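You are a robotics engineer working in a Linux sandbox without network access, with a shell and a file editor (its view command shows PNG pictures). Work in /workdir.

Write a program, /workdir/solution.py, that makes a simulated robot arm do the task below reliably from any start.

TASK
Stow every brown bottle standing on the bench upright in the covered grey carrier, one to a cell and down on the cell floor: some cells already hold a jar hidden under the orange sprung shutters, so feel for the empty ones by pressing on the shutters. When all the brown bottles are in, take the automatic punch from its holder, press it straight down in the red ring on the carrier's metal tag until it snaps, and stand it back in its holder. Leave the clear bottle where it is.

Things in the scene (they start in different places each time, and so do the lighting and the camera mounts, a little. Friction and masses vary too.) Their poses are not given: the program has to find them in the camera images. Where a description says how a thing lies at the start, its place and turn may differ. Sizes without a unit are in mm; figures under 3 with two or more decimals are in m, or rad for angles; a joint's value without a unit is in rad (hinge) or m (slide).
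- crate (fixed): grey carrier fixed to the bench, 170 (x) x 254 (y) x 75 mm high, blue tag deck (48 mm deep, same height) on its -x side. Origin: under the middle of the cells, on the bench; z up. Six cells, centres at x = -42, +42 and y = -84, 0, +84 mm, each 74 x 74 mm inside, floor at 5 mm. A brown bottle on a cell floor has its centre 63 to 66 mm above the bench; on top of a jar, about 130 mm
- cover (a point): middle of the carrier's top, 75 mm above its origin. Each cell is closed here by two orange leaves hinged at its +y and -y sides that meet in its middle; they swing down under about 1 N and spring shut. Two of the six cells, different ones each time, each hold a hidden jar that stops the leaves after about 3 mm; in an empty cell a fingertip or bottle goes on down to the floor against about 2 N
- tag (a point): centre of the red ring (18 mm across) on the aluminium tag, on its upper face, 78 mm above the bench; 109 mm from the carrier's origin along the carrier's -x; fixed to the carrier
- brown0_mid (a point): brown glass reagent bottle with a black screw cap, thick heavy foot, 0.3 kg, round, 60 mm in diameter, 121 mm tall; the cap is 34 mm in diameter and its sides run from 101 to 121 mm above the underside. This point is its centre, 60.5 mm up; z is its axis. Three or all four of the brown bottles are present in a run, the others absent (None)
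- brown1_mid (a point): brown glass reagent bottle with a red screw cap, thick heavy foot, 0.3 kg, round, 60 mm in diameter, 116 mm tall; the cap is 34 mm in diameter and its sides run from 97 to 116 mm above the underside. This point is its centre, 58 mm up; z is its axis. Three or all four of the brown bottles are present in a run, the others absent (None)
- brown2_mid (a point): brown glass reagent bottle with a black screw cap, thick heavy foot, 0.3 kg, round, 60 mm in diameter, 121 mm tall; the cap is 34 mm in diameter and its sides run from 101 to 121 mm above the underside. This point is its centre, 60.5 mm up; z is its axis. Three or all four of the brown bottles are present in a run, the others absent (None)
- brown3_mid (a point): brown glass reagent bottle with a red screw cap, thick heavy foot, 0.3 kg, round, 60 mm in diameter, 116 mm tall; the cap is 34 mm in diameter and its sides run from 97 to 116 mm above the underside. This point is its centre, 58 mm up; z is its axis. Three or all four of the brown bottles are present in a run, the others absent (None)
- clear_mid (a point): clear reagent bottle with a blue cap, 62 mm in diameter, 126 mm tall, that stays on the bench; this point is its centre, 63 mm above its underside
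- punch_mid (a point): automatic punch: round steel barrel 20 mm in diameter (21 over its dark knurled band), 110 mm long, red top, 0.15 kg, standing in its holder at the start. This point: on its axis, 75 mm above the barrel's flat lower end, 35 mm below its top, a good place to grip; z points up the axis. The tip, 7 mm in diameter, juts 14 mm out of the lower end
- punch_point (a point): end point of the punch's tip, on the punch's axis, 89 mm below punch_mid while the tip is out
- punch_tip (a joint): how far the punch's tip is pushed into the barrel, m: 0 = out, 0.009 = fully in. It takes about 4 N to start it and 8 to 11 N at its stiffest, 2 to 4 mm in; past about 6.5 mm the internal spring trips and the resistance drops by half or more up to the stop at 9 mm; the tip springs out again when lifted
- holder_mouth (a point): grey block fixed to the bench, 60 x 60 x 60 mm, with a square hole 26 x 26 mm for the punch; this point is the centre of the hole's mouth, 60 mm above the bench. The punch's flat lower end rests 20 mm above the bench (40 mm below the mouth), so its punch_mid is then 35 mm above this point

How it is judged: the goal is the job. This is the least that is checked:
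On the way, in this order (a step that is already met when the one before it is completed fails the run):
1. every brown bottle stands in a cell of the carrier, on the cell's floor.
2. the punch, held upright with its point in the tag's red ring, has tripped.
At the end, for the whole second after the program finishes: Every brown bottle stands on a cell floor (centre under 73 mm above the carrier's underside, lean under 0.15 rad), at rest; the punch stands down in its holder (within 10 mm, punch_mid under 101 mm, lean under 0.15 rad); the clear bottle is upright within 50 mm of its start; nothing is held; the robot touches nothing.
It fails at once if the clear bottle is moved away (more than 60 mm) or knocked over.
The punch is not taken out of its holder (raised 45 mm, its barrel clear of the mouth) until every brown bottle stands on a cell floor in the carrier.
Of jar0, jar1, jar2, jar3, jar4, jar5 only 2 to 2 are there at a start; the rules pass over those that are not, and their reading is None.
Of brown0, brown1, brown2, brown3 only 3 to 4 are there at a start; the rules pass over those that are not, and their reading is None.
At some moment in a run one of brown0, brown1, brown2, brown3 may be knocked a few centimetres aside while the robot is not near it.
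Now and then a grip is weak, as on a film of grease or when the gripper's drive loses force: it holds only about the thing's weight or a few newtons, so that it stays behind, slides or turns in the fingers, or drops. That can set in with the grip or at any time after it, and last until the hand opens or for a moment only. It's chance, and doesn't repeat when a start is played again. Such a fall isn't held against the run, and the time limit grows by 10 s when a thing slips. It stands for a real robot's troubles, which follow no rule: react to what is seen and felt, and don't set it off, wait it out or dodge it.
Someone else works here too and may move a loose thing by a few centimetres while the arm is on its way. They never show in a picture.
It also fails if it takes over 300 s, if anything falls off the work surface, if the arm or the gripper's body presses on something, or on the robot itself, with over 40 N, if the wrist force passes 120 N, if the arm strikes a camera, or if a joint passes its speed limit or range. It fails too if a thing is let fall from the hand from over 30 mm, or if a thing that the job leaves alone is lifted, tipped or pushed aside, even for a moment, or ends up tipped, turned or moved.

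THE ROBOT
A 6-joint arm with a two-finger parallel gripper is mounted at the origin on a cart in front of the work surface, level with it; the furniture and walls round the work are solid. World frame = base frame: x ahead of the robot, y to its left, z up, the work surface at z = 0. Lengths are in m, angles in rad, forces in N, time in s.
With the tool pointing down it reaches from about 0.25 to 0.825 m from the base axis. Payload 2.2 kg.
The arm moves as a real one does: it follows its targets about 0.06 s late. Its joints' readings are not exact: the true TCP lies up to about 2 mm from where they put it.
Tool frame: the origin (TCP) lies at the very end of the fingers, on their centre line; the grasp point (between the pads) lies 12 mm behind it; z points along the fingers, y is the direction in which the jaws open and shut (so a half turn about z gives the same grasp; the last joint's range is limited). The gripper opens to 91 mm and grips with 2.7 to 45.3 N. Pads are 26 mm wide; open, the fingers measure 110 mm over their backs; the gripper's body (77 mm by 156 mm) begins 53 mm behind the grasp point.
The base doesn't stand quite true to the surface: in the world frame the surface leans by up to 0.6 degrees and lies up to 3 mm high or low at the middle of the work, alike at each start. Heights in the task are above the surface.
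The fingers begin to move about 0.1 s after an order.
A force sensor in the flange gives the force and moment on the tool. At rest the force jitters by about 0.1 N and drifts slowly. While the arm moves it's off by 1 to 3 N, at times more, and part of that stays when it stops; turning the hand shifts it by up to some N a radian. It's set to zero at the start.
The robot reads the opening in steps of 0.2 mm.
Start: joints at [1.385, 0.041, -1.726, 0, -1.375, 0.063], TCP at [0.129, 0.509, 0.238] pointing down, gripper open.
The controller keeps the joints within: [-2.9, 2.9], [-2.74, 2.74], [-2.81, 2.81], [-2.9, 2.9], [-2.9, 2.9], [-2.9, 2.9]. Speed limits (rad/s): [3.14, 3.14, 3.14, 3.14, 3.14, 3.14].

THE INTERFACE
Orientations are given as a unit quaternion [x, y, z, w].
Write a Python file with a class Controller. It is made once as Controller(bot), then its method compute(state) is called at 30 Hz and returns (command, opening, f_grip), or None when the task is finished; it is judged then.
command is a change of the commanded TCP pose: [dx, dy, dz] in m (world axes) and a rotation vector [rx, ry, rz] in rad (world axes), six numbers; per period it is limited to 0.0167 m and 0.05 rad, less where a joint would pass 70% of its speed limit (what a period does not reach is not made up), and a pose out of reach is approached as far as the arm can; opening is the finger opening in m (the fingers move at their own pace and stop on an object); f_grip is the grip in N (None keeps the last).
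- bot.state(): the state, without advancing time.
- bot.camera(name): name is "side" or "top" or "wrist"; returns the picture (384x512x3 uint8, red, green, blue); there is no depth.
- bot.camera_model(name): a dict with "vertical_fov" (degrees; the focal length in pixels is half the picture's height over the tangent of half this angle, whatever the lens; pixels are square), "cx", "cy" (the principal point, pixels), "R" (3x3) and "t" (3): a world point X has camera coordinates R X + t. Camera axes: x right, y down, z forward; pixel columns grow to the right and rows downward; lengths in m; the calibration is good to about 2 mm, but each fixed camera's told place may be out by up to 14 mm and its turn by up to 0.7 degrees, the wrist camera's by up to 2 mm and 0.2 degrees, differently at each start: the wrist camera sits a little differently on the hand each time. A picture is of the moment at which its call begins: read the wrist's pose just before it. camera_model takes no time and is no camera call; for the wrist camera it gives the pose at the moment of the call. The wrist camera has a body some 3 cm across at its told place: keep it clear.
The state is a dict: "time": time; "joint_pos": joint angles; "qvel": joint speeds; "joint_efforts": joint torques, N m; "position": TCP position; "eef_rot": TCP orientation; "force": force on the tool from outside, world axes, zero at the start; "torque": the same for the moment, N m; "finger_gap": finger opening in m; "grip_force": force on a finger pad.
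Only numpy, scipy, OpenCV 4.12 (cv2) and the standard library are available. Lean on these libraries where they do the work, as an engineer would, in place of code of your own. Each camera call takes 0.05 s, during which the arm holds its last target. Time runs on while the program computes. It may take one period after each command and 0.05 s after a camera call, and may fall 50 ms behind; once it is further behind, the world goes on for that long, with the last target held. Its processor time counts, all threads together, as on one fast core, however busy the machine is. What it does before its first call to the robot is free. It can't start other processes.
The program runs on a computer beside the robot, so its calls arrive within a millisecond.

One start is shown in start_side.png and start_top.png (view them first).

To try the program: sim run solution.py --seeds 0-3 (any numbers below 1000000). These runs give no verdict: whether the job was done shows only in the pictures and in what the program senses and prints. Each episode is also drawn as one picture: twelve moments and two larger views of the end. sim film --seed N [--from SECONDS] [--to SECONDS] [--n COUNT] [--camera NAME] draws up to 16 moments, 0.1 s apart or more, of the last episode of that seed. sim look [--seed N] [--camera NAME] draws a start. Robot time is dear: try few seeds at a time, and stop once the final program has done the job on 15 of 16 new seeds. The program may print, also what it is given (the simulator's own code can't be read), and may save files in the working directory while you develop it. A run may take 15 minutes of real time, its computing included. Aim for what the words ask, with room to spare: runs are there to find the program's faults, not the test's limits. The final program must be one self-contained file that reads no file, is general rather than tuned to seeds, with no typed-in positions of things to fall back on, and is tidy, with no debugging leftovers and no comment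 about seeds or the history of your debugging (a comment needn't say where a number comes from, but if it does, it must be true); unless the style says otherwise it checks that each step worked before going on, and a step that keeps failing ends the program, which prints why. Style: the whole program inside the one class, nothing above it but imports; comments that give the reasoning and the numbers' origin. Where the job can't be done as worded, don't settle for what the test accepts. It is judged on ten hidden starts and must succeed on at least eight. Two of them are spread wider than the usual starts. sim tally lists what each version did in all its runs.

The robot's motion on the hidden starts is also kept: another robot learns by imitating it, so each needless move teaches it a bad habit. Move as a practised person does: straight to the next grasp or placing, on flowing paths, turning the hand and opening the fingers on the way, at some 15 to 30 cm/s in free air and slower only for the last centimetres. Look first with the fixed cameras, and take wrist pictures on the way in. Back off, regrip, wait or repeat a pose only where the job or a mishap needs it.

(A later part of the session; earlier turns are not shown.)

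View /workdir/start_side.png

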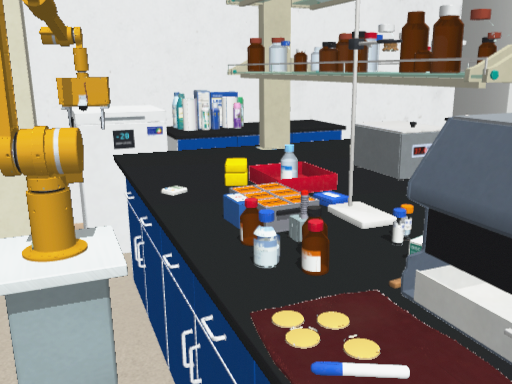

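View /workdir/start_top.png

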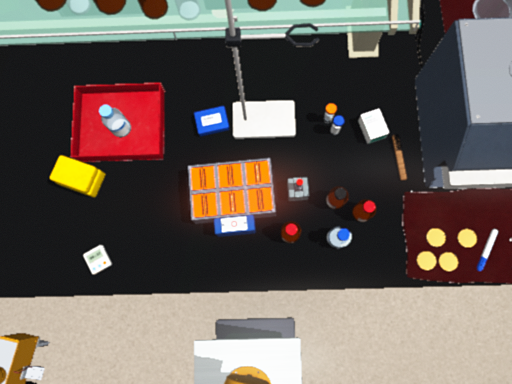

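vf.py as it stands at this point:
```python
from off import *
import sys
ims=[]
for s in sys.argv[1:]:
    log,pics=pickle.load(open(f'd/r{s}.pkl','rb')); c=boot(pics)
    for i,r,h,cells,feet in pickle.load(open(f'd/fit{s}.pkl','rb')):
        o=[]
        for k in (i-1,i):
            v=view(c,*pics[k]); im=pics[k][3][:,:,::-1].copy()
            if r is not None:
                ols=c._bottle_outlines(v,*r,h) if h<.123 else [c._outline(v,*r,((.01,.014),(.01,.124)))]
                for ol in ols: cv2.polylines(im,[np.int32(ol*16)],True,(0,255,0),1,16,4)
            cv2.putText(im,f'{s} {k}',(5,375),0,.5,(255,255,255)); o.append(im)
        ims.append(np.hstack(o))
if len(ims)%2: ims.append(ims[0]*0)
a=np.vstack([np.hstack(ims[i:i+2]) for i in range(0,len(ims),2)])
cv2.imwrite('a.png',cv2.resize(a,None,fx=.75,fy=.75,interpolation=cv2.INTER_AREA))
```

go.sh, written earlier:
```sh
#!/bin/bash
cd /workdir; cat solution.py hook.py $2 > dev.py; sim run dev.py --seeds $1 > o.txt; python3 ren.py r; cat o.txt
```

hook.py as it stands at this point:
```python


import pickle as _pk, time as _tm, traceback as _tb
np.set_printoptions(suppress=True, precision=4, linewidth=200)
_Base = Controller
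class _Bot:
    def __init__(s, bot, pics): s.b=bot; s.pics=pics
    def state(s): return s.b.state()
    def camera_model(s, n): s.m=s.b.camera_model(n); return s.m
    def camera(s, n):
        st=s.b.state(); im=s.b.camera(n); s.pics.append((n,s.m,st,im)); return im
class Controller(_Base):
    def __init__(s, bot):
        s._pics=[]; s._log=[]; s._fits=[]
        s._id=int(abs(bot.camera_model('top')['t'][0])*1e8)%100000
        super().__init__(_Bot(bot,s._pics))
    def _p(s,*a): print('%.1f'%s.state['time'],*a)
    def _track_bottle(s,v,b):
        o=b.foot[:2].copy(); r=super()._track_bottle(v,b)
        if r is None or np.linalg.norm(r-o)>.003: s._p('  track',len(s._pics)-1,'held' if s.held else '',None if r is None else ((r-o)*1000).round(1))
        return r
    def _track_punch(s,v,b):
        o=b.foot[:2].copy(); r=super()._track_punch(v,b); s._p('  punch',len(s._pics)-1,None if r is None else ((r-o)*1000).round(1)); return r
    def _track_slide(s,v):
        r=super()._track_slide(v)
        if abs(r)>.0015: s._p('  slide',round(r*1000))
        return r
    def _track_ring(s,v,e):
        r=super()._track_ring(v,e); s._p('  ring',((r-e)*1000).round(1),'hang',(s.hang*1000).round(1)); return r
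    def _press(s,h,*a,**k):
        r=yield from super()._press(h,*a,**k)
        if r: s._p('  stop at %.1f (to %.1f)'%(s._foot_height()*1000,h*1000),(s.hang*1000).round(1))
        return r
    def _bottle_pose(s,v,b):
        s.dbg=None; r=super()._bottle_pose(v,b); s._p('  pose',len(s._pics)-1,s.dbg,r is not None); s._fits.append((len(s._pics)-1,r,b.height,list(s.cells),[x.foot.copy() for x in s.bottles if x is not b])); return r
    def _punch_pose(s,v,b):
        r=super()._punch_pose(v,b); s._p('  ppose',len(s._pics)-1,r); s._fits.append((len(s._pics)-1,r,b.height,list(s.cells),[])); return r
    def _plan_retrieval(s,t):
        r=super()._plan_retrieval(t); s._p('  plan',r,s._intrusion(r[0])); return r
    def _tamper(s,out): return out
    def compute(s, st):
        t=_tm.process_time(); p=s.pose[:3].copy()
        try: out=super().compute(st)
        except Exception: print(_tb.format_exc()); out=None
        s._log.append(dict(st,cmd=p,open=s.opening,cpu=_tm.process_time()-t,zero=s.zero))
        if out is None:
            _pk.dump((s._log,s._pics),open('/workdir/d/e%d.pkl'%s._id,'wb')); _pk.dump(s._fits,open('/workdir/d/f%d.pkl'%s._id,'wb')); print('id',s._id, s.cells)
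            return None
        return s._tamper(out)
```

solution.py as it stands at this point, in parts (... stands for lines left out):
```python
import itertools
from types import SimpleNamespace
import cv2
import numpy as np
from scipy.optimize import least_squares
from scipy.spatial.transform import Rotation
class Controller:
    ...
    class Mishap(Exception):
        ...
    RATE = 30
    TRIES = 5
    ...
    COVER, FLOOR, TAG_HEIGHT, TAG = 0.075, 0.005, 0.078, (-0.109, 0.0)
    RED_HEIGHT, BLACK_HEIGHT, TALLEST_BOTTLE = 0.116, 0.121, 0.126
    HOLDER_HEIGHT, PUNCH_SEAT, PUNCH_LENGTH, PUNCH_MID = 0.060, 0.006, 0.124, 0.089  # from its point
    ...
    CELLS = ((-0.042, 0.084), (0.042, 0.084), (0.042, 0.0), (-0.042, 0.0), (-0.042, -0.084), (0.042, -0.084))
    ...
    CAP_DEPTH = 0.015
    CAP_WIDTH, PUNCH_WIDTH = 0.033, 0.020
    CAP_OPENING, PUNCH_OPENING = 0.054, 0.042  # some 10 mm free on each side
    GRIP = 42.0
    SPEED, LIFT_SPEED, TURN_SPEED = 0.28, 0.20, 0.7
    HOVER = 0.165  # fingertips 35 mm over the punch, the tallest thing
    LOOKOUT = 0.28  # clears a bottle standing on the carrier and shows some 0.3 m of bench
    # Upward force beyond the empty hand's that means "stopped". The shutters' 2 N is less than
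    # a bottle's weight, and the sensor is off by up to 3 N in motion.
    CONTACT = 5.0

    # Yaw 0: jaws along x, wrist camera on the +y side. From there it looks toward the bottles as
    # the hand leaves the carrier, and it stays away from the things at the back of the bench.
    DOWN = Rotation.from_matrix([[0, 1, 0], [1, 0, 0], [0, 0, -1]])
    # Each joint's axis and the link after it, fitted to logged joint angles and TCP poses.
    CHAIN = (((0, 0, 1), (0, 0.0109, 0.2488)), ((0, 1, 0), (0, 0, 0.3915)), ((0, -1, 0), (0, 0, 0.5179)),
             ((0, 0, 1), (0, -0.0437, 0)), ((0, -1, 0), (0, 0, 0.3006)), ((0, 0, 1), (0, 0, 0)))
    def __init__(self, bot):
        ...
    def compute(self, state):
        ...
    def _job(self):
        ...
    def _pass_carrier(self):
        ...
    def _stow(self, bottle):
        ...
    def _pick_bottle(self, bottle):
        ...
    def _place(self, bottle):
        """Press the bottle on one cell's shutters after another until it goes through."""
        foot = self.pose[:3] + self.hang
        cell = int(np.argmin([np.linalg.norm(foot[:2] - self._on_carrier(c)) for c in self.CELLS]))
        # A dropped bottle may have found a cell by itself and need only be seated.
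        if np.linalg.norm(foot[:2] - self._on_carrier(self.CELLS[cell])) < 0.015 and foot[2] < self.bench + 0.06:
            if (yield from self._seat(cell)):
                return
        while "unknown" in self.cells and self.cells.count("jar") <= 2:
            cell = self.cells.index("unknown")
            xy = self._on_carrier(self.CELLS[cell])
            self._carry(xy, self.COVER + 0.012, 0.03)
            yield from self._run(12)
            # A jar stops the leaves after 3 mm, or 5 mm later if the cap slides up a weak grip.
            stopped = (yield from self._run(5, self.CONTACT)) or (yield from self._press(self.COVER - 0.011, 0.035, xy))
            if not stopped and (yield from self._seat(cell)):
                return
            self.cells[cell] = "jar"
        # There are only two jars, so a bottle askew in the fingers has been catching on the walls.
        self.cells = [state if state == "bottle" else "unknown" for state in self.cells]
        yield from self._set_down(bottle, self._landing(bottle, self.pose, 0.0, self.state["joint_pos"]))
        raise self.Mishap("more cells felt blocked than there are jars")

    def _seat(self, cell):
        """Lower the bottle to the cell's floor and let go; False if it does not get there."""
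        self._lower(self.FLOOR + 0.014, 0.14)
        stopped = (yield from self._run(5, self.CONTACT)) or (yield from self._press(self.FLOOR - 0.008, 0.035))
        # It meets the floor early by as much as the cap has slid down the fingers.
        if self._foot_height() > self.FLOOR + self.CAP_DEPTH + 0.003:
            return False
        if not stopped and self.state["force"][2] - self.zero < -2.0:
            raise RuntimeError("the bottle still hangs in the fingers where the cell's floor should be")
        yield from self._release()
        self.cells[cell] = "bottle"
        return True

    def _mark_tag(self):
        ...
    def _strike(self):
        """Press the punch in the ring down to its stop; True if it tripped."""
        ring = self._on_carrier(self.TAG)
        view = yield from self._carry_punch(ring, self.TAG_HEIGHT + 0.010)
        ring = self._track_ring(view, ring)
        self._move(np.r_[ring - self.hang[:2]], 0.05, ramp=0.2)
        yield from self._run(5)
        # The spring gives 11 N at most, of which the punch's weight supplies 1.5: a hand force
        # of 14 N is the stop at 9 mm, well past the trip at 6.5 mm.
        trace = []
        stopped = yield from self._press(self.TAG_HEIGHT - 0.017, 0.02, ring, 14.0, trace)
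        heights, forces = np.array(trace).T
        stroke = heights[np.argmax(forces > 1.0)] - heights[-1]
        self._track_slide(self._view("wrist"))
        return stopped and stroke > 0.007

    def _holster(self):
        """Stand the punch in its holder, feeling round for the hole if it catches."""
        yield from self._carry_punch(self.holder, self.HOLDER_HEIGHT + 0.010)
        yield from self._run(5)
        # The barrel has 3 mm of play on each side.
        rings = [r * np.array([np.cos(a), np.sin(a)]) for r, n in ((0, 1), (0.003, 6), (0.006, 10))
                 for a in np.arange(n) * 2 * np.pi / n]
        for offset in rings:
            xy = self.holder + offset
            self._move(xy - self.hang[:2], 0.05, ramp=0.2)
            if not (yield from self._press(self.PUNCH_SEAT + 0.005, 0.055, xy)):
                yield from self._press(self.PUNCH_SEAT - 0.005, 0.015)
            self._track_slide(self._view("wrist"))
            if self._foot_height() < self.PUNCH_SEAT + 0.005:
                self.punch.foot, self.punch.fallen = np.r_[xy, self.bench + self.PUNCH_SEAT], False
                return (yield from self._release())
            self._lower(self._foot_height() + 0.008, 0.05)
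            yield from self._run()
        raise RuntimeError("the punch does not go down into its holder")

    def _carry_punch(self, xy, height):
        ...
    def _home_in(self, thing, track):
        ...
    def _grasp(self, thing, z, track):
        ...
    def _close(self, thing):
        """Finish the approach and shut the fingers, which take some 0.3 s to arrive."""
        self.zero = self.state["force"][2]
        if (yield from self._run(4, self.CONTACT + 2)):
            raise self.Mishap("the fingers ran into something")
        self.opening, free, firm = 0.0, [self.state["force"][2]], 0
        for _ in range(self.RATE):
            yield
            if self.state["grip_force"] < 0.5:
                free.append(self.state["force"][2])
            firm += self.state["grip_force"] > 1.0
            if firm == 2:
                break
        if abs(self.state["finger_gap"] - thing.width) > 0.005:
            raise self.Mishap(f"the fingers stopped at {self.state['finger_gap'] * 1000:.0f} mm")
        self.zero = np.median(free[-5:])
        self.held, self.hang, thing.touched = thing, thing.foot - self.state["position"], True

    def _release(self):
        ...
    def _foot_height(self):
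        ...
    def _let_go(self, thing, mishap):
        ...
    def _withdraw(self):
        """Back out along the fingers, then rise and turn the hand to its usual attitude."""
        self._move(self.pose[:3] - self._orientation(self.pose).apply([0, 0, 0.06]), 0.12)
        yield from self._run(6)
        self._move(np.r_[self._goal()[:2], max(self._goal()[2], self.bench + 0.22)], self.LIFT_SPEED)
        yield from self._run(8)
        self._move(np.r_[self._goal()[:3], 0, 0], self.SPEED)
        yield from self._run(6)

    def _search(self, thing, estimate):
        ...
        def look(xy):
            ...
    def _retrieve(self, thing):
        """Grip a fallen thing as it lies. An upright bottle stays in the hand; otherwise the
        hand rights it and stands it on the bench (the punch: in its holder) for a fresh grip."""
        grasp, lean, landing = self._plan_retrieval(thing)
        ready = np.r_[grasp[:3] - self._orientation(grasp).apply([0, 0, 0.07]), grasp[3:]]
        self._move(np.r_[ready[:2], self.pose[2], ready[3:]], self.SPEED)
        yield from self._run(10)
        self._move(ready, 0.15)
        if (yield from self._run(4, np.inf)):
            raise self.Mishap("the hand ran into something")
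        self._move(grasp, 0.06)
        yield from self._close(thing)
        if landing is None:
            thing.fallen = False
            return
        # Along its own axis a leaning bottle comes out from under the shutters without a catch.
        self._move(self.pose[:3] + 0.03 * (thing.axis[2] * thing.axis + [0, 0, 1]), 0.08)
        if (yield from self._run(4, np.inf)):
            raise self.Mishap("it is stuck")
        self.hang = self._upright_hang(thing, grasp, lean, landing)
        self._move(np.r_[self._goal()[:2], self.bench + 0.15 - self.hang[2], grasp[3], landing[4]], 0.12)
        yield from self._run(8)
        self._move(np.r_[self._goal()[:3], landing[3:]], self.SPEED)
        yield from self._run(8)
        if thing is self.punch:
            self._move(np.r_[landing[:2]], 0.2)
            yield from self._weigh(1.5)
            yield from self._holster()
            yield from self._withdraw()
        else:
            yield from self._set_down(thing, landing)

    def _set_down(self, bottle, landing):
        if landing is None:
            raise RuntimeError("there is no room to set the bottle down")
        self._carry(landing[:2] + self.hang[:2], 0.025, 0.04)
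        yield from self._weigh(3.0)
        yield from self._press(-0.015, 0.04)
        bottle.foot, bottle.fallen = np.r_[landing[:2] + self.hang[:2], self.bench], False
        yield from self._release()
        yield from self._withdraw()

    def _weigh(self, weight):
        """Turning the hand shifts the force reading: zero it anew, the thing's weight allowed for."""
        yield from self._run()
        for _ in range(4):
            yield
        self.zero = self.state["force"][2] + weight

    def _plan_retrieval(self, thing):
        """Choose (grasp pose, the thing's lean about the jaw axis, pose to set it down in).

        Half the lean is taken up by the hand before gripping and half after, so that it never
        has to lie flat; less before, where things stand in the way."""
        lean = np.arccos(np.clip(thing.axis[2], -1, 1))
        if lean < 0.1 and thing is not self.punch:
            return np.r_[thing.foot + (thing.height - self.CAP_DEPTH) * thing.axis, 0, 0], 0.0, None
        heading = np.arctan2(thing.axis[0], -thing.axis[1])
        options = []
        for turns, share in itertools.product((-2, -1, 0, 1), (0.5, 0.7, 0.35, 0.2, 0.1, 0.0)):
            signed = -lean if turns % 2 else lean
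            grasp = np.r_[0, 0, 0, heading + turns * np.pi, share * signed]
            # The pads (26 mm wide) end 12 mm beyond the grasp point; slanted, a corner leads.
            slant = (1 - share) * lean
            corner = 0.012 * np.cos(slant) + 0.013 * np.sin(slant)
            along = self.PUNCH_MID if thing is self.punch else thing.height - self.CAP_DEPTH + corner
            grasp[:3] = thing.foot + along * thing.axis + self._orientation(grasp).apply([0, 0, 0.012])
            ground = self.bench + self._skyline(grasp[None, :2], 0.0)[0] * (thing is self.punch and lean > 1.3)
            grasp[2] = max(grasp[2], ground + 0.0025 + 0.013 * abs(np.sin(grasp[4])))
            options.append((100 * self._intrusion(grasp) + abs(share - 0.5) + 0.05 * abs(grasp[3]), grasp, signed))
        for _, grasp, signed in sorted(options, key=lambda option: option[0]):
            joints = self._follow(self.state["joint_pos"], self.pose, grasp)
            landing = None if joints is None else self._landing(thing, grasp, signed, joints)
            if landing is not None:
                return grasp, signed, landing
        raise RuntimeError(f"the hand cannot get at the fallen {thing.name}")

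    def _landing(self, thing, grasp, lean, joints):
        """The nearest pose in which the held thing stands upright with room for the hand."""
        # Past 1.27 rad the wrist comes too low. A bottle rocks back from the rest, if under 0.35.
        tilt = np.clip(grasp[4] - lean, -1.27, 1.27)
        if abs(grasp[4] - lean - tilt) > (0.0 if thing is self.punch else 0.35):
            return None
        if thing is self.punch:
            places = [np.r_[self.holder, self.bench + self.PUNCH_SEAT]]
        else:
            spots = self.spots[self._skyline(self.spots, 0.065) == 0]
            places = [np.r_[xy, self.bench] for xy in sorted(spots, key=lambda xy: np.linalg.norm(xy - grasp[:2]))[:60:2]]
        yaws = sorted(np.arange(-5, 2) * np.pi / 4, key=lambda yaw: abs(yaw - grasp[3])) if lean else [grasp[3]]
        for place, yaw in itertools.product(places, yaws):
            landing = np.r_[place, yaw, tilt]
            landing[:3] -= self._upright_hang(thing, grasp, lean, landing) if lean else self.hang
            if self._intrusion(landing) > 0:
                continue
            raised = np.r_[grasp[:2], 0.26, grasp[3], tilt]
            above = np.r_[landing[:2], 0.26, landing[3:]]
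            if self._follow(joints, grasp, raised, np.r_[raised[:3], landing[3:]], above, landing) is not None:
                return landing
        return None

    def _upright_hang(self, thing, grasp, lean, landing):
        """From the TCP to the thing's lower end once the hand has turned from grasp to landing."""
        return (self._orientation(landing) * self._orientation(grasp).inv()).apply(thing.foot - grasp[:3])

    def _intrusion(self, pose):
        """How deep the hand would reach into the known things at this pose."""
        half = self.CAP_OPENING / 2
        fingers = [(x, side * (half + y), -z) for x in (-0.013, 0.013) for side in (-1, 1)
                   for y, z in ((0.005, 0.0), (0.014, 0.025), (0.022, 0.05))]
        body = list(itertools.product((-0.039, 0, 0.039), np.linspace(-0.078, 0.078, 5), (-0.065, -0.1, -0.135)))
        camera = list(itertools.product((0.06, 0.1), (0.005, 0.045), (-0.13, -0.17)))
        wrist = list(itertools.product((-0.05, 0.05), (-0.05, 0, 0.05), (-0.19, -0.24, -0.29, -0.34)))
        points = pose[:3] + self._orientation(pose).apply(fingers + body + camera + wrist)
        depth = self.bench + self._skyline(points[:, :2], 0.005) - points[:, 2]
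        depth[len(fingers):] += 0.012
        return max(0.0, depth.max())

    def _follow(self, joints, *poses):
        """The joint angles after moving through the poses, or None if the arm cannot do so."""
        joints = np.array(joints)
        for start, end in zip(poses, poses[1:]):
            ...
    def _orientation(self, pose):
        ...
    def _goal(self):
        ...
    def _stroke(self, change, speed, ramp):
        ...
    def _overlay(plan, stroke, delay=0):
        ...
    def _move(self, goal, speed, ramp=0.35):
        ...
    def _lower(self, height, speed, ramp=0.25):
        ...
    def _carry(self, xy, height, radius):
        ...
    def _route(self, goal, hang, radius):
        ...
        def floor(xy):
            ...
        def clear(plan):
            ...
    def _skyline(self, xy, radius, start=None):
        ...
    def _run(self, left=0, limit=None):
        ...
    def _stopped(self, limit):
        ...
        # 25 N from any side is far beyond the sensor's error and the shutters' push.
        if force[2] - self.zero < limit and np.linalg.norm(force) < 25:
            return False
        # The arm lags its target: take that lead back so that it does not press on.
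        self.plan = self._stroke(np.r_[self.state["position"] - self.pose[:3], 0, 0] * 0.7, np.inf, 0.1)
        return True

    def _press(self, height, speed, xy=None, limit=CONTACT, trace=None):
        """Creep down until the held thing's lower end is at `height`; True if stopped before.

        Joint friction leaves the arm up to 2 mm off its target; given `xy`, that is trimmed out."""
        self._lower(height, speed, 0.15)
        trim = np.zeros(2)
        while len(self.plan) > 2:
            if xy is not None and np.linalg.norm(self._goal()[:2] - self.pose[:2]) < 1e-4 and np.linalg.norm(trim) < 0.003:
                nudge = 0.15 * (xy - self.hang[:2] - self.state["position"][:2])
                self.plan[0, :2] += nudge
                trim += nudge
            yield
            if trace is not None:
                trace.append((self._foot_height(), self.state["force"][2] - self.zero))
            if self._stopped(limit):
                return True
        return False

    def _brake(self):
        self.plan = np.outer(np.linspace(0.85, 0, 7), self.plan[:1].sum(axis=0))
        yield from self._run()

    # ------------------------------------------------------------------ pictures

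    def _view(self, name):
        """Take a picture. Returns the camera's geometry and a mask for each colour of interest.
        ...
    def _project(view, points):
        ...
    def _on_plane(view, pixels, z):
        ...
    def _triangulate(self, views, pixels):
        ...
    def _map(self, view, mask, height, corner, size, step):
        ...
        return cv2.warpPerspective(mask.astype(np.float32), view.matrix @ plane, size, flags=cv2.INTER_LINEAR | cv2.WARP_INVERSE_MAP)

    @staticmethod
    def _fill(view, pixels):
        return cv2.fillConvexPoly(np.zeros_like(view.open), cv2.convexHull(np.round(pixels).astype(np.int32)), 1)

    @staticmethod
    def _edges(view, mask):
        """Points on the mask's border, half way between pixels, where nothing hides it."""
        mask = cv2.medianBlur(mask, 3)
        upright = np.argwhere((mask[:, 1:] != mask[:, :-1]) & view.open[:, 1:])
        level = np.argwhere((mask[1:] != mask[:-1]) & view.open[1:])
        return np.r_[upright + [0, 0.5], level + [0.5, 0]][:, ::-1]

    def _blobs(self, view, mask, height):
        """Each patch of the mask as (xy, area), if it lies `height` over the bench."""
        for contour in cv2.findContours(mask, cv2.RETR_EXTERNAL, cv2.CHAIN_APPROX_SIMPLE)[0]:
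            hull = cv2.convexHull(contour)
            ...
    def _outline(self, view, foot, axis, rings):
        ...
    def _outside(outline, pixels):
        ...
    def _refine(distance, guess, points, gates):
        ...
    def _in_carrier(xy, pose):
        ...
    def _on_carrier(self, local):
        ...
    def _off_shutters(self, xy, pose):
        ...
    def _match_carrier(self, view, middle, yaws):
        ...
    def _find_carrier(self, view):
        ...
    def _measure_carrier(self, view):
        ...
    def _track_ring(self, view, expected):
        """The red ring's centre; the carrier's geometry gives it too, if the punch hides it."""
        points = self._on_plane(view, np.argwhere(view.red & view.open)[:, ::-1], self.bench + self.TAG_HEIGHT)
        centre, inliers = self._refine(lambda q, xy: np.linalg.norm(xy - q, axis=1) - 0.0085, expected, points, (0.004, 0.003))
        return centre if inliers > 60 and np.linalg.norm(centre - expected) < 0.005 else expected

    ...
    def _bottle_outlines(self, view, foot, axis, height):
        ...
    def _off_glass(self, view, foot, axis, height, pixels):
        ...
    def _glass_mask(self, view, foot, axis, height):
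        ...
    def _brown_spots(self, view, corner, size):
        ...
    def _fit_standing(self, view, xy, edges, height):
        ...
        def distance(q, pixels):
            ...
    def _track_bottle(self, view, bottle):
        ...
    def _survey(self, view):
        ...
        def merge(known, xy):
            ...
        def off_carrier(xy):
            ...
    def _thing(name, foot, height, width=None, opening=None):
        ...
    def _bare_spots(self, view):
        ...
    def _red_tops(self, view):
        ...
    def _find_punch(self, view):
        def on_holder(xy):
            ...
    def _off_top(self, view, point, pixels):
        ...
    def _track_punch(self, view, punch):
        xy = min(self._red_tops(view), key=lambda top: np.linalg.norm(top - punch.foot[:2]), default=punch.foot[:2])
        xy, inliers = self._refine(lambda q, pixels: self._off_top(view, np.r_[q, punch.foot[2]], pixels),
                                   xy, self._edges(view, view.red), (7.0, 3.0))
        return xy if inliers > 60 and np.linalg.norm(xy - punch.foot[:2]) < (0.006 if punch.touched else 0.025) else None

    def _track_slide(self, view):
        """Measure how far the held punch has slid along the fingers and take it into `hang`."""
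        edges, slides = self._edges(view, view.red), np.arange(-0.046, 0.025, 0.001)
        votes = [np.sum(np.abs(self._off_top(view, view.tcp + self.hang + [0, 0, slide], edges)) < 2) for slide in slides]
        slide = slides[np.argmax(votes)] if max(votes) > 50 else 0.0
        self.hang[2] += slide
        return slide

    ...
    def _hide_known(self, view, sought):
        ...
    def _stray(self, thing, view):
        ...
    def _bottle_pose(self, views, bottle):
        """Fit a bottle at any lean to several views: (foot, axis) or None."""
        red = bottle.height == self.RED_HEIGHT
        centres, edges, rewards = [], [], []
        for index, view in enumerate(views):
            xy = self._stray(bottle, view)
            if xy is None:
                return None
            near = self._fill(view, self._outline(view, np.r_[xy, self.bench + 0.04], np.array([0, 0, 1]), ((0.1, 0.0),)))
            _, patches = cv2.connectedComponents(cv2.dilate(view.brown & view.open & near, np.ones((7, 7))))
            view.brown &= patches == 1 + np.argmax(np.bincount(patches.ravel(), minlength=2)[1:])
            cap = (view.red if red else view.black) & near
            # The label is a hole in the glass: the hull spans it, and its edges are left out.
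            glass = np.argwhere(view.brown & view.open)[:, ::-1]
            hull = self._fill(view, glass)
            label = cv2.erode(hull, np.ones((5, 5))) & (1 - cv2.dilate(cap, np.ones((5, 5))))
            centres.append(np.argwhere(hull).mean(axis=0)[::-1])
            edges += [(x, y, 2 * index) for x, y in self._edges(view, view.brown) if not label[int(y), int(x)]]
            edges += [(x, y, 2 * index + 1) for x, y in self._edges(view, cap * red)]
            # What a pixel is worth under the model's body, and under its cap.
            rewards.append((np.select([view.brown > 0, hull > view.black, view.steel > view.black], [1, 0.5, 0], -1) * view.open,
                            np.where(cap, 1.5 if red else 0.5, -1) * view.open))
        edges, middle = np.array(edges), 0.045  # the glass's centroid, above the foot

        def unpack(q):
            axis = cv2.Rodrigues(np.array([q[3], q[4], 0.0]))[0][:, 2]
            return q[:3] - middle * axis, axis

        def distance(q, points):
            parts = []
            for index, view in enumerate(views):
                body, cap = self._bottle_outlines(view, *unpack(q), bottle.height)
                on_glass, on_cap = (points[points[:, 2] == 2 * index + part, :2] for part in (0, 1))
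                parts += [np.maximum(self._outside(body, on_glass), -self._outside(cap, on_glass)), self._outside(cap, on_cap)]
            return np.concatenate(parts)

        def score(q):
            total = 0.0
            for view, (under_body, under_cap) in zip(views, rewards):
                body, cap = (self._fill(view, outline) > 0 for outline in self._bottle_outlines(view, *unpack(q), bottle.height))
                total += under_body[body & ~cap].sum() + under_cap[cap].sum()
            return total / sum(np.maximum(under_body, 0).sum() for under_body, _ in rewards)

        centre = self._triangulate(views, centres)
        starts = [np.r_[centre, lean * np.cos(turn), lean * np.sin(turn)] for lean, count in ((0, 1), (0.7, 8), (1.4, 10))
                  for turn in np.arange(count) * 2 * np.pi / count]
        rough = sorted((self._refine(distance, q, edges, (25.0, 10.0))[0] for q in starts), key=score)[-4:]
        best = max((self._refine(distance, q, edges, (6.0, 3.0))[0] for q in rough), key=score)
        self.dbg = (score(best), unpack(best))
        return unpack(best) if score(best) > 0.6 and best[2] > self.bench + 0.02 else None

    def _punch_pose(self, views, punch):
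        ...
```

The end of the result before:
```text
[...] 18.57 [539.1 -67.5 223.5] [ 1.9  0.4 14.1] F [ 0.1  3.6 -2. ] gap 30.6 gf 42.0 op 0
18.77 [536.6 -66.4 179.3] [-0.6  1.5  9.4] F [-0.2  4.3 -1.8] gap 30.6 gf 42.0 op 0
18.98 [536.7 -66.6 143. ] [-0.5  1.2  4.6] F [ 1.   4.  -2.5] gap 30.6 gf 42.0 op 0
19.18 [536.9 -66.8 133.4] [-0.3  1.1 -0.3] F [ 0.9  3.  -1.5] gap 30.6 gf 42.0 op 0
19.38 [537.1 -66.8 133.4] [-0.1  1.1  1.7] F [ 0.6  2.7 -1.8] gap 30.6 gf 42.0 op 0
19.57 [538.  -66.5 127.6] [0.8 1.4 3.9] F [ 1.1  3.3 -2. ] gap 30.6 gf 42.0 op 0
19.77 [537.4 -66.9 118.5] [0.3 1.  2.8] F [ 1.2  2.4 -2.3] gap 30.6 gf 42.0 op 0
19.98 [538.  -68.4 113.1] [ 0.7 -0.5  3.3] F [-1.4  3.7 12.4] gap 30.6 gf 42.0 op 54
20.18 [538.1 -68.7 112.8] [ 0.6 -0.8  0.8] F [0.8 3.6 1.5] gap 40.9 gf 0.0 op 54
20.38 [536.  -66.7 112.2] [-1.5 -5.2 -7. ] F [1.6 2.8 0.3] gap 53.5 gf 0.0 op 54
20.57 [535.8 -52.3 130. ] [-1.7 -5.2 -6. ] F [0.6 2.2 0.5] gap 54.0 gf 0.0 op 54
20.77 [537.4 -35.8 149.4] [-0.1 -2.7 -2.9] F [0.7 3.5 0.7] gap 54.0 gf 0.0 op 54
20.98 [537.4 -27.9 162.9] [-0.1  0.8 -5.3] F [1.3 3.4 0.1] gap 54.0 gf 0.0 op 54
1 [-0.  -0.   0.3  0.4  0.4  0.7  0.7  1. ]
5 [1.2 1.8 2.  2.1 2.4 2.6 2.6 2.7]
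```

```bash
cd /workdir; python3 - <<'E'
s=open('solution.py').read()
def rep(a,b,n=1):
    global s
    assert s.count(a)>=1,a
    s=s.replace(a,b)
# press
a=s.index("    def _press("); b=s.index("    def _brake(")
s=s[:a]+'''    def _press(self, height, speed, xy=None, limit=CONTACT, trace=None):
        """Creep down until the held thing's lower end is at `height`; True if stopped before.

        Joint friction holds the arm up to 7 mm above its target and 3 mm to one side of it. So
        the target leads by that much, and given `xy`, the sideways part is trimmed out."""
        self._lower(height - 0.009, speed, 0.15)
        trim = np.zeros(2)
        while len(self.plan) and self._foot_height() > height:
            if xy is not None and np.linalg.norm(self._goal()[:2] - self.pose[:2]) < 1e-4:
                wanted = np.clip(trim + 0.1 * (xy - self.hang[:2] - self.state["position"][:2]), -0.003, 0.003)
                self.plan[0, :2] += wanted - trim
                trim = wanted
            yield
            if trace is not None:
                trace.append((self._foot_height(), self.state["force"][2] - self.zero))
            if self._stopped(limit):
                return True
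        self.plan = self.plan[:2]
        return False

'''+s[b:]
rep("CONTACT = 5.0","CONTACT = 6.0")
rep("self.CONTACT + 2","self.CONTACT")
rep("self._press(self.COVER - 0.011, 0.035, xy)","self._press(self.COVER - 0.008, 0.035, xy)")
rep("self._press(self.FLOOR - 0.008, 0.035)","self._press(self.FLOOR - 0.006, 0.035)")
rep("self._press(self.TAG_HEIGHT - 0.017, 0.02, ring, 14.0, trace)","self._press(self.TAG_HEIGHT - 0.015, 0.02, ring, 13.0, trace)")
rep("""        # of 14 N is the stop""","""        # of 13 N is the stop""")
rep("self._press(self.PUNCH_SEAT + 0.005, 0.055, xy)","self._press(self.PUNCH_SEAT + 0.011, 0.055, xy)")
rep("self._press(self.PUNCH_SEAT - 0.005, 0.015)","self._press(self.PUNCH_SEAT - 0.004, 0.018)")
rep("yield from self._press(-0.015, 0.04)","yield from self._press(-0.012, 0.04)")
rep("- 0.0085, expected","- 0.008, expected")
# punch edges
rep("""    def _edges(view, mask):
        \"\"\"Points on the mask's border, half way between pixels, where nothing hides it.\"\"\"
        mask = cv2.medianBlur(mask, 3)
        upright = np.argwhere((mask[:, 1:] != mask[:, :-1]) & view.open[:, 1:])
        level = np.argwhere((mask[1:] != mask[:-1]) & view.open[1:])
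""","""    def _edges(mask, shown=1):
        \"\"\"Points on the mask's border, half way between pixels, where `shown` is set.\"\"\"
        mask = cv2.medianBlur(mask, 3)
        upright = np.argwhere((np.diff(mask, axis=1, append=mask[:, -1:]) != 0) & shown)
        level = np.argwhere((np.diff(mask, axis=0, append=mask[-1:]) != 0) & shown)
""")
import re
s=s.replace("self._edges(view, view.red)","self._edges(view.red)")
s=re.sub(r"self\._edges\(view, ([a-z. *]+)\)",r"self._edges(\1, view.open)",s)
# flat
rep("""        self.dbg = (score(best), unpack(best))
""","""        if best[2] < self.bench + 0.038 and np.hypot(*best[3:]) > 1.3:
            # On its side on the bench it is level, which is surer than the fitted lean.
            def flat(q):
                return np.r_[q[:2], self.bench + 0.03, np.pi / 2 * np.cos(q[2]), np.pi / 2 * np.sin(q[2])]

            best = flat(self._refine(lambda q, points: distance(flat(q), points), np.r_[best[:2], np.arctan2(best[4], best[3])], edges, (6.0,))[0])
        self.dbg = (score(best), unpack(best))
""")
rep("score(best) > 0.6","score(best) > 0.7")
# retrieval path
a=s.index("        self.hang = self._upright_hang(thing, grasp, lean, landing)\n"); b=s.index("    def _set_down(")
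s=s[:a]+'''        self.hang = self._turned_hang(thing, grasp, path[-1])
        for pose in path[:-1]:
            self._move(pose, 0.2)
            yield from self._run(8)
        if thing is self.punch:
            self._lower(self.HOLDER_HEIGHT + 0.02, self.LIFT_SPEED, 0.35)
            yield from self._weigh(1.5)
            yield from self._holster()
            yield from self._withdraw()
        else:
            yield from self._set_down(thing, path[-1][:2] + self.hang[:2])

'''+s[b:]
rep("""        grasp, lean, landing = self._plan_retrieval(thing)
        ready = np.r_[grasp[:3] - self._orientation(grasp).apply([0, 0, 0.07]), grasp[3:]]
""","""        grasp, path = self._plan_retrieval(thing)
        ready = self._backed_off(grasp)
""")
rep("""        if landing is None:
            thing.fallen = False""","""        if path is None:
            thing.fallen = False""")
rep("""    def _set_down(self, bottle, landing):
        if landing is None:
            raise RuntimeError("there is no room to set the bottle down")
        self._carry(landing[:2] + self.hang[:2], 0.025, 0.04)
""","""    def _set_down(self, bottle, xy):
        self._carry(xy, 0.025, 0.04)
""")
rep("np.r_[landing[:2] + self.hang[:2], self.bench], False","np.r_[xy, self.bench], False")
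rep("""        yield from self._set_down(bottle, self._landing(bottle, self.pose, 0.0, self.state["joint_pos"]))
""","""        yield from self._set_down(bottle, self._free_spots(self.pose[:2])[0])
""")
rep("""        self._move(self.pose[:3] - self._orientation(self.pose).apply([0, 0, 0.06]), 0.12)
""","""        self._move(self._backed_off(self._goal()), 0.12)
""")
a=s.index("    def _plan_retrieval("); b=s.index("    def _intrusion(")
s=s[:a]+'''    def _plan_retrieval(self, thing):
        """Choose the grasp pose and the poses that then stand the thing upright (None if it is).

        Half the lean is taken up by the hand before gripping and half after, so that it never
        has to lie flat; the shares change where things or the arm's joints are in the way."""
        lean = np.arccos(np.clip(thing.axis[2], -1, 1))
        if lean < 0.1 and thing is not self.punch:
            return np.r_[thing.foot + (thing.height - self.CAP_DEPTH) * thing.axis, 0, 0], None
        heading = np.arctan2(thing.axis[0], -thing.axis[1])
        options = []
        for turns, share in itertools.product((-2, -1, 0, 1), (0.5, 0.7, 0.35, 0.2, 0.1, 0.0)):
            signed = -lean if turns % 2 else lean
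            grasp = np.r_[0, 0, 0, heading + turns * np.pi, share * signed]
            # The pads (26 mm wide) end 12 mm beyond the grasp point; slanted, a corner leads.
            slant = (1 - share) * lean
            corner = 0.012 * np.cos(slant) + 0.013 * np.sin(slant)
            along = self.PUNCH_MID if thing is self.punch else thing.height - self.CAP_DEPTH + corner
            centre = thing.foot + along * thing.axis
            grasp[:3] = centre + self._orientation(grasp).apply([0, 0, 0.012])
            if thing is self.punch and lean > 1.3:  # keep the lower corner off what it lies on
                grasp[2] = max(grasp[2], centre[2] - 0.0075 + 0.013 * abs(np.sin(grasp[4])))
            intrusion = self._intrusion(grasp) + self._intrusion(self._backed_off(grasp))
            options.append((100 * intrusion + abs(share - 0.5) + 0.05 * abs(grasp[3]), grasp, grasp[4] - signed))
        for _, grasp, tilt in sorted(options, key=lambda option: option[0]):
            joints = self._follow(self.state["joint_pos"], self.pose, self._backed_off(grasp), grasp)
            path = None if joints is None else self._righting_path(thing, grasp, tilt, joints)
            if path:
                return grasp, path
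        raise RuntimeError(f"the hand cannot get at the fallen {thing.name}")

    def _righting_path(self, thing, grasp, upright_tilt, joints):
        """Poses from the grasp to the nearest place where the thing can stand with room for the hand."""
        # Past 1.27 rad the wrist comes too low. A bottle rocks back from the rest, if it is small.
        tilt = np.clip(upright_tilt, -1.27, 1.27)
        if abs(upright_tilt - tilt) > (0.0 if thing is self.punch else 0.31):
            return None
        places = [np.r_[self.holder, self.bench + self.PUNCH_SEAT]]
        if thing is not self.punch:
            places = [np.r_[xy, self.bench] for xy in self._free_spots(grasp[:2])[:60:3]]
        high = self.bench + 0.26  # the thing hangs clear of everything
        for place, yaw in itertools.product(places, sorted(np.arange(-5, 2) * np.pi / 4, key=lambda yaw: abs(yaw - grasp[3]))):
            landing = np.r_[place, yaw, tilt]
            landing[:3] -= self._turned_hang(thing, grasp, landing)
            if self._intrusion(landing) > 0:
                continue
            above = np.r_[landing[:2], high, yaw, tilt]
            # Right it on the way up, or, where that would straighten the wrist, turn the hand first.
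            for path in ([np.r_[grasp[:2], high, grasp[3], tilt], above, landing],
                         [np.r_[grasp[:2], high, grasp[3:]], np.r_[above[:4], grasp[4]], above, landing]):
                if self._follow(joints, grasp, *path) is not None:
                    return path
        return None

    def _free_spots(self, xy):
        spots = self.spots[self._skyline(self.spots, 0.065) == 0]
        if not len(spots):
            raise RuntimeError("there is no room to set the bottle down")
        return spots[np.argsort(np.linalg.norm(spots - xy, axis=1))]

    def _backed_off(self, pose):
        return np.r_[pose[:3] - self._orientation(pose).apply([0, 0, 0.06]), pose[3:]]

    def _turned_hang(self, thing, grasp, pose):
        """From the TCP to the thing's lower end once the hand has turned from the grasp to the pose."""
        return (self._orientation(pose) * self._orientation(grasp).inv()).apply(thing.foot - grasp[:3])

'''+s[b:]
open('solution.py','w').write(s)
h=open('hook.py').read()
h=h.replace("""(s.hang*1000).round(1))
        return r
    def _bottle_pose""","""(s.hang*1000).round(1),'err',((s.state['position'][:2]+s.hang[:2]-a[1])*1000).round(1) if len(a)>1 else '')
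        return r
    def _bottle_pose""").replace("s._p('  plan',r,","s._p('  plan',r[0],r[1] and (len(r[1]),r[1][-1]),")
open('hook.py','w').write(h)
E
grep -n "_edges(" solution.py | cut -c1-170; ./go.sh 2-3 drop2.py | cut -c1-220; python3 vf.py 2 3
```

View /workdir/a.png

```text
728:    def _edges(mask, shown=1):
812:                              self._on_plane(view, self._edges(view.orange, view.open), self.COVER), (0.008, 0.004))
823:                                     pose, self._edges(view.orange, view.open), (0.006, 0.002))
879:        traced = inliers / max(len(self._edges(glass, view.open)), 0.15 * scale)
883:        edges, expected = self._edges(view.brown, view.open), bottle.foot[:2]
905:        seen, edges = [], self._edges(view.brown, view.open)
954:                                   xy, self._edges(view.red), (7.0, 3.0))
959:        edges, slides = self._edges(view.red), np.arange(-0.046, 0.025, 0.001)
1005:            edges += [(x, y, 2 * index) for x, y in self._edges(view.brown, view.open) if not label[int(y), int(x)]]
1006:            edges += [(x, y, 2 * index + 1) for x, y in self._edges(cap * red, view.open)]
seed 2: ran (125.36 s, 4.71 s of it while the program computed)
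  peaks (forces smoothed over 0.04 s; joint_speed as a share of its limit): {'wrist_N': 15.89, 'joint_speed': 0.54}; upsets: ['brown0 was moved 19 mm at 4.0 s', 'brown3 knocked at 58.8 s']
  printed:
    3.0   track 2  [0.2 5.9]
    5.4 DROP bottle -0.10527576536886457
    5.9 s, bottle: it slipped out of the fingers
    9.1   pose 7 (np.float64(1.4595607669758277), (array([0.5492, 0.0884, 0.0557]), array([0.0887, 0.6206, 0.7791]))) True
    9.1   plan [ 0.559   0.1569  0.1353 -0.1419 -0.3388] (3, array([0.677 , 0.0941, 0.1051, 0.    , 0.3388])) 0.0
    17.7   stop at -1.6 (to -12.0) [  -0.    -4.  -105.3] err 
    24.3   stop at 4.9 (to -1.0) [   1.4    0.  -100.6] err 
    26.5   track 12  [-1.1  6. ]
    29.6 DROP bottle -0.10909242130435245
    30.0 s, bottle: it slipped out of the fingers
    33.1   pose 17 (np.float64(0.9889294983844483), (array([0.6252, 0.1038, 0.0298]), array([0.9853, 0.171 , 0.    ]))) True
    33.1   plan [ 0.7425  0.1241  0.0178 -1.3989 -0.    ] (4, array([ 0.71  ,  0.1232,  0.1099, -0.7854,  1.27  ])) 0.0
    45.8   stop at 7.7 (to -12.0) [ -33.   -33.  -110.1] err 
    49.5   track 18  [3.1 6.1]
    53.7   stop at 4.8 (to -1.0) [   2.6   -0.5 -105.6] err 
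    56.2   track 22  [-0.5  6.4]
    59.5 DROP bottle -0.03770172488061854
    59.9 s, bottle: it slipped out of the fingers
    63.2   pose 27 (np.float64(1.0438503341870198), (array([0.5609, 0.1723, 0.0544]), array([0.103 , 0.5959, 0.7965]))) True
    63.2   plan [ 0.5728  0.2409  0.1398 -0.1712 -0.3247] (3, array([0.537 , 0.414 , 0.11  , 0.    , 0.3247])) 0.0
    71.9   stop at -1.9 (to -12.0) [  -0.    -3.8 -110.1] err 
    73.8   track 28  [-0.6 -4.2]
    78.5   stop at 5.0 (to -1.0) [   1.4   -0.3 -105.6] err 
    81.0   track 32  [3.3 8. ]
    84.2 DROP bottle -0.14028599615616077
    84.7 s, bottle: it slipped out of the fingers
    88.5   pose 37 (np.float64(0.9321548017200191), (array([ 0.4449, -0.0882,  0.0416]), array([-0.9479, -0.3186, -0.0056]))) True
    88.5   plan [ 0.3405 -0.1233  0.0325 -1.2466  0.7882] (3, array([ 0.3885, -0.0699,  0.11  , -1.5708, -0.7882])) 0.0
    99.8   stop at 2.5 (to -12.0) [   8.5    0.  -110.2] err 
    103.8   track 38  [-38.4   8.3]
    105.6 s, bottle: it slipped out of the fingers
    105.9   track 41  None
    106.2   track 42  [-2.4 -7.1]
    109.6   stop at 72.8 (to 67.0) [   1.3    0.  -101. ] err [0.9 1. ]
    110.9   stop at 72.8 (to 67.0) [   1.3    0.  -101. ] err [ 0.  -0.2]
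    113.2   stop at 4.9 (to -1.0) [   1.3    0.  -101. ] err 
    114.7   punch 46 [2.5 5.2]
    115.1   punch 47 [ 0.5 -0. ]
    116.3   punch 48 [1.2 0.9]
    118.1   ring [0.7 2.1] hang [  1.8   0.7 -76.8]
    119.7   stop at 67.6 (to 63.0) [  1.8   0.7 -76.8] err [ 0.2 -0.5]
    123.1   stop at 5.9 (to 2.0) [  1.8   0.7 -76.8] err 
    Done: 4 bottles stowed, tag marked, punch back in its holder
    id 65407 ['bottle', 'bottle', 'bottle', 'jar', 'jar', 'bottle']
seed 3: ran (58.19 s, 5.66 s of it while the program computed)
  peaks (forces smoothed over 0.04 s; joint_speed as a share of its limit): {'wrist_N': 27.14, 'joint_speed': 0.31}; upsets: ['brown0 was moved 25 mm at 4.2 s', 'brown3 knocked at 36.8 s']
  printed:
    6.1 DROP bottle -0.19732435712115798
    6.5 s, bottle: it slipped out of the fingers
    9.8   pose 7 (np.float64(1.1478077257483543), (array([ 0.6556, -0.0126,  0.0006]), array([0.0091, 0.0354, 0.9993]))) True
    9.8   plan [ 0.6565 -0.0089  0.1065  0.      0.    ] None 0.0
    17.0   stop at 6.4 (to -1.0) [  -0.8   -4.3 -106.2] err 
    18.9   track 9  [-1.5  2.8]
    21.3 DROP bottle -0.20824779190620266
    21.8 s, bottle: it slipped out of the fingers
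    24.9   pose 14 (np.float64(1.093401322764679), (array([0.5773, 0.014 , 0.0289]), array([ 0.6515, -0.7586,  0.    ]))) True
    24.9   plan [ 0.6511 -0.072   0.0175  0.7096  0.3142] (3, array([ 0.3885, -0.1031,  0.1122,  0.    , -1.2566])) 0.11142989912241616
    29.0 s, bottle: the fingers ran into something
    34.0   pose 17 (np.float64(1.090753867646298), (array([0.5783, 0.0141, 0.0289]), array([ 0.6424, -0.7664,  0.    ]))) True
    34.0   plan [ 0.6511 -0.0728  0.0175  0.6976  0.3142] (3, array([ 0.3885, -0.1031,  0.1122,  0.    , -1.2566])) 0.11142989912241616
    38.0 s, bottle: the fingers ran into something
    42.9   pose 20 (np.float64(1.06611395680414), (array([0.5721, 0.0284, 0.0289]), array([ 0.5716, -0.8205,  0.    ]))) True
    42.9   plan [ 0.6372 -0.0651  0.0169  0.6085  0.    ] (3, array([ 0.3885, -0.1369,  0.1042,  0.    , -1.27  ])) 0.108
    46.1 s, bottle: the fingers ran into something
    50.6   pose 23 (np.float64(1.0581967656444373), (array([0.5715, 0.0284, 0.0289]), array([ 0.5732, -0.8194,  0.    ]))) True
    50.6   plan [ 0.6369 -0.065   0.0169  0.6103  0.    ] (3, array([ 0.3885, -0.1369,  0.1042,  0.    , -1.27  ])) 0.108
    54.5 s, bottle: the fingers ran into something
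    Stopped: a bottle is still not stowed after 5 tries
    id 63586 ['bottle', 'unknown', 'unknown', 'unknown', 'unknown', 'unknown']
seed 2 drawn, picture: /workdir/pics/film_51_2.png
seed 3 drawn, picture: /workdir/pics/film_51_3.png
2 run
```

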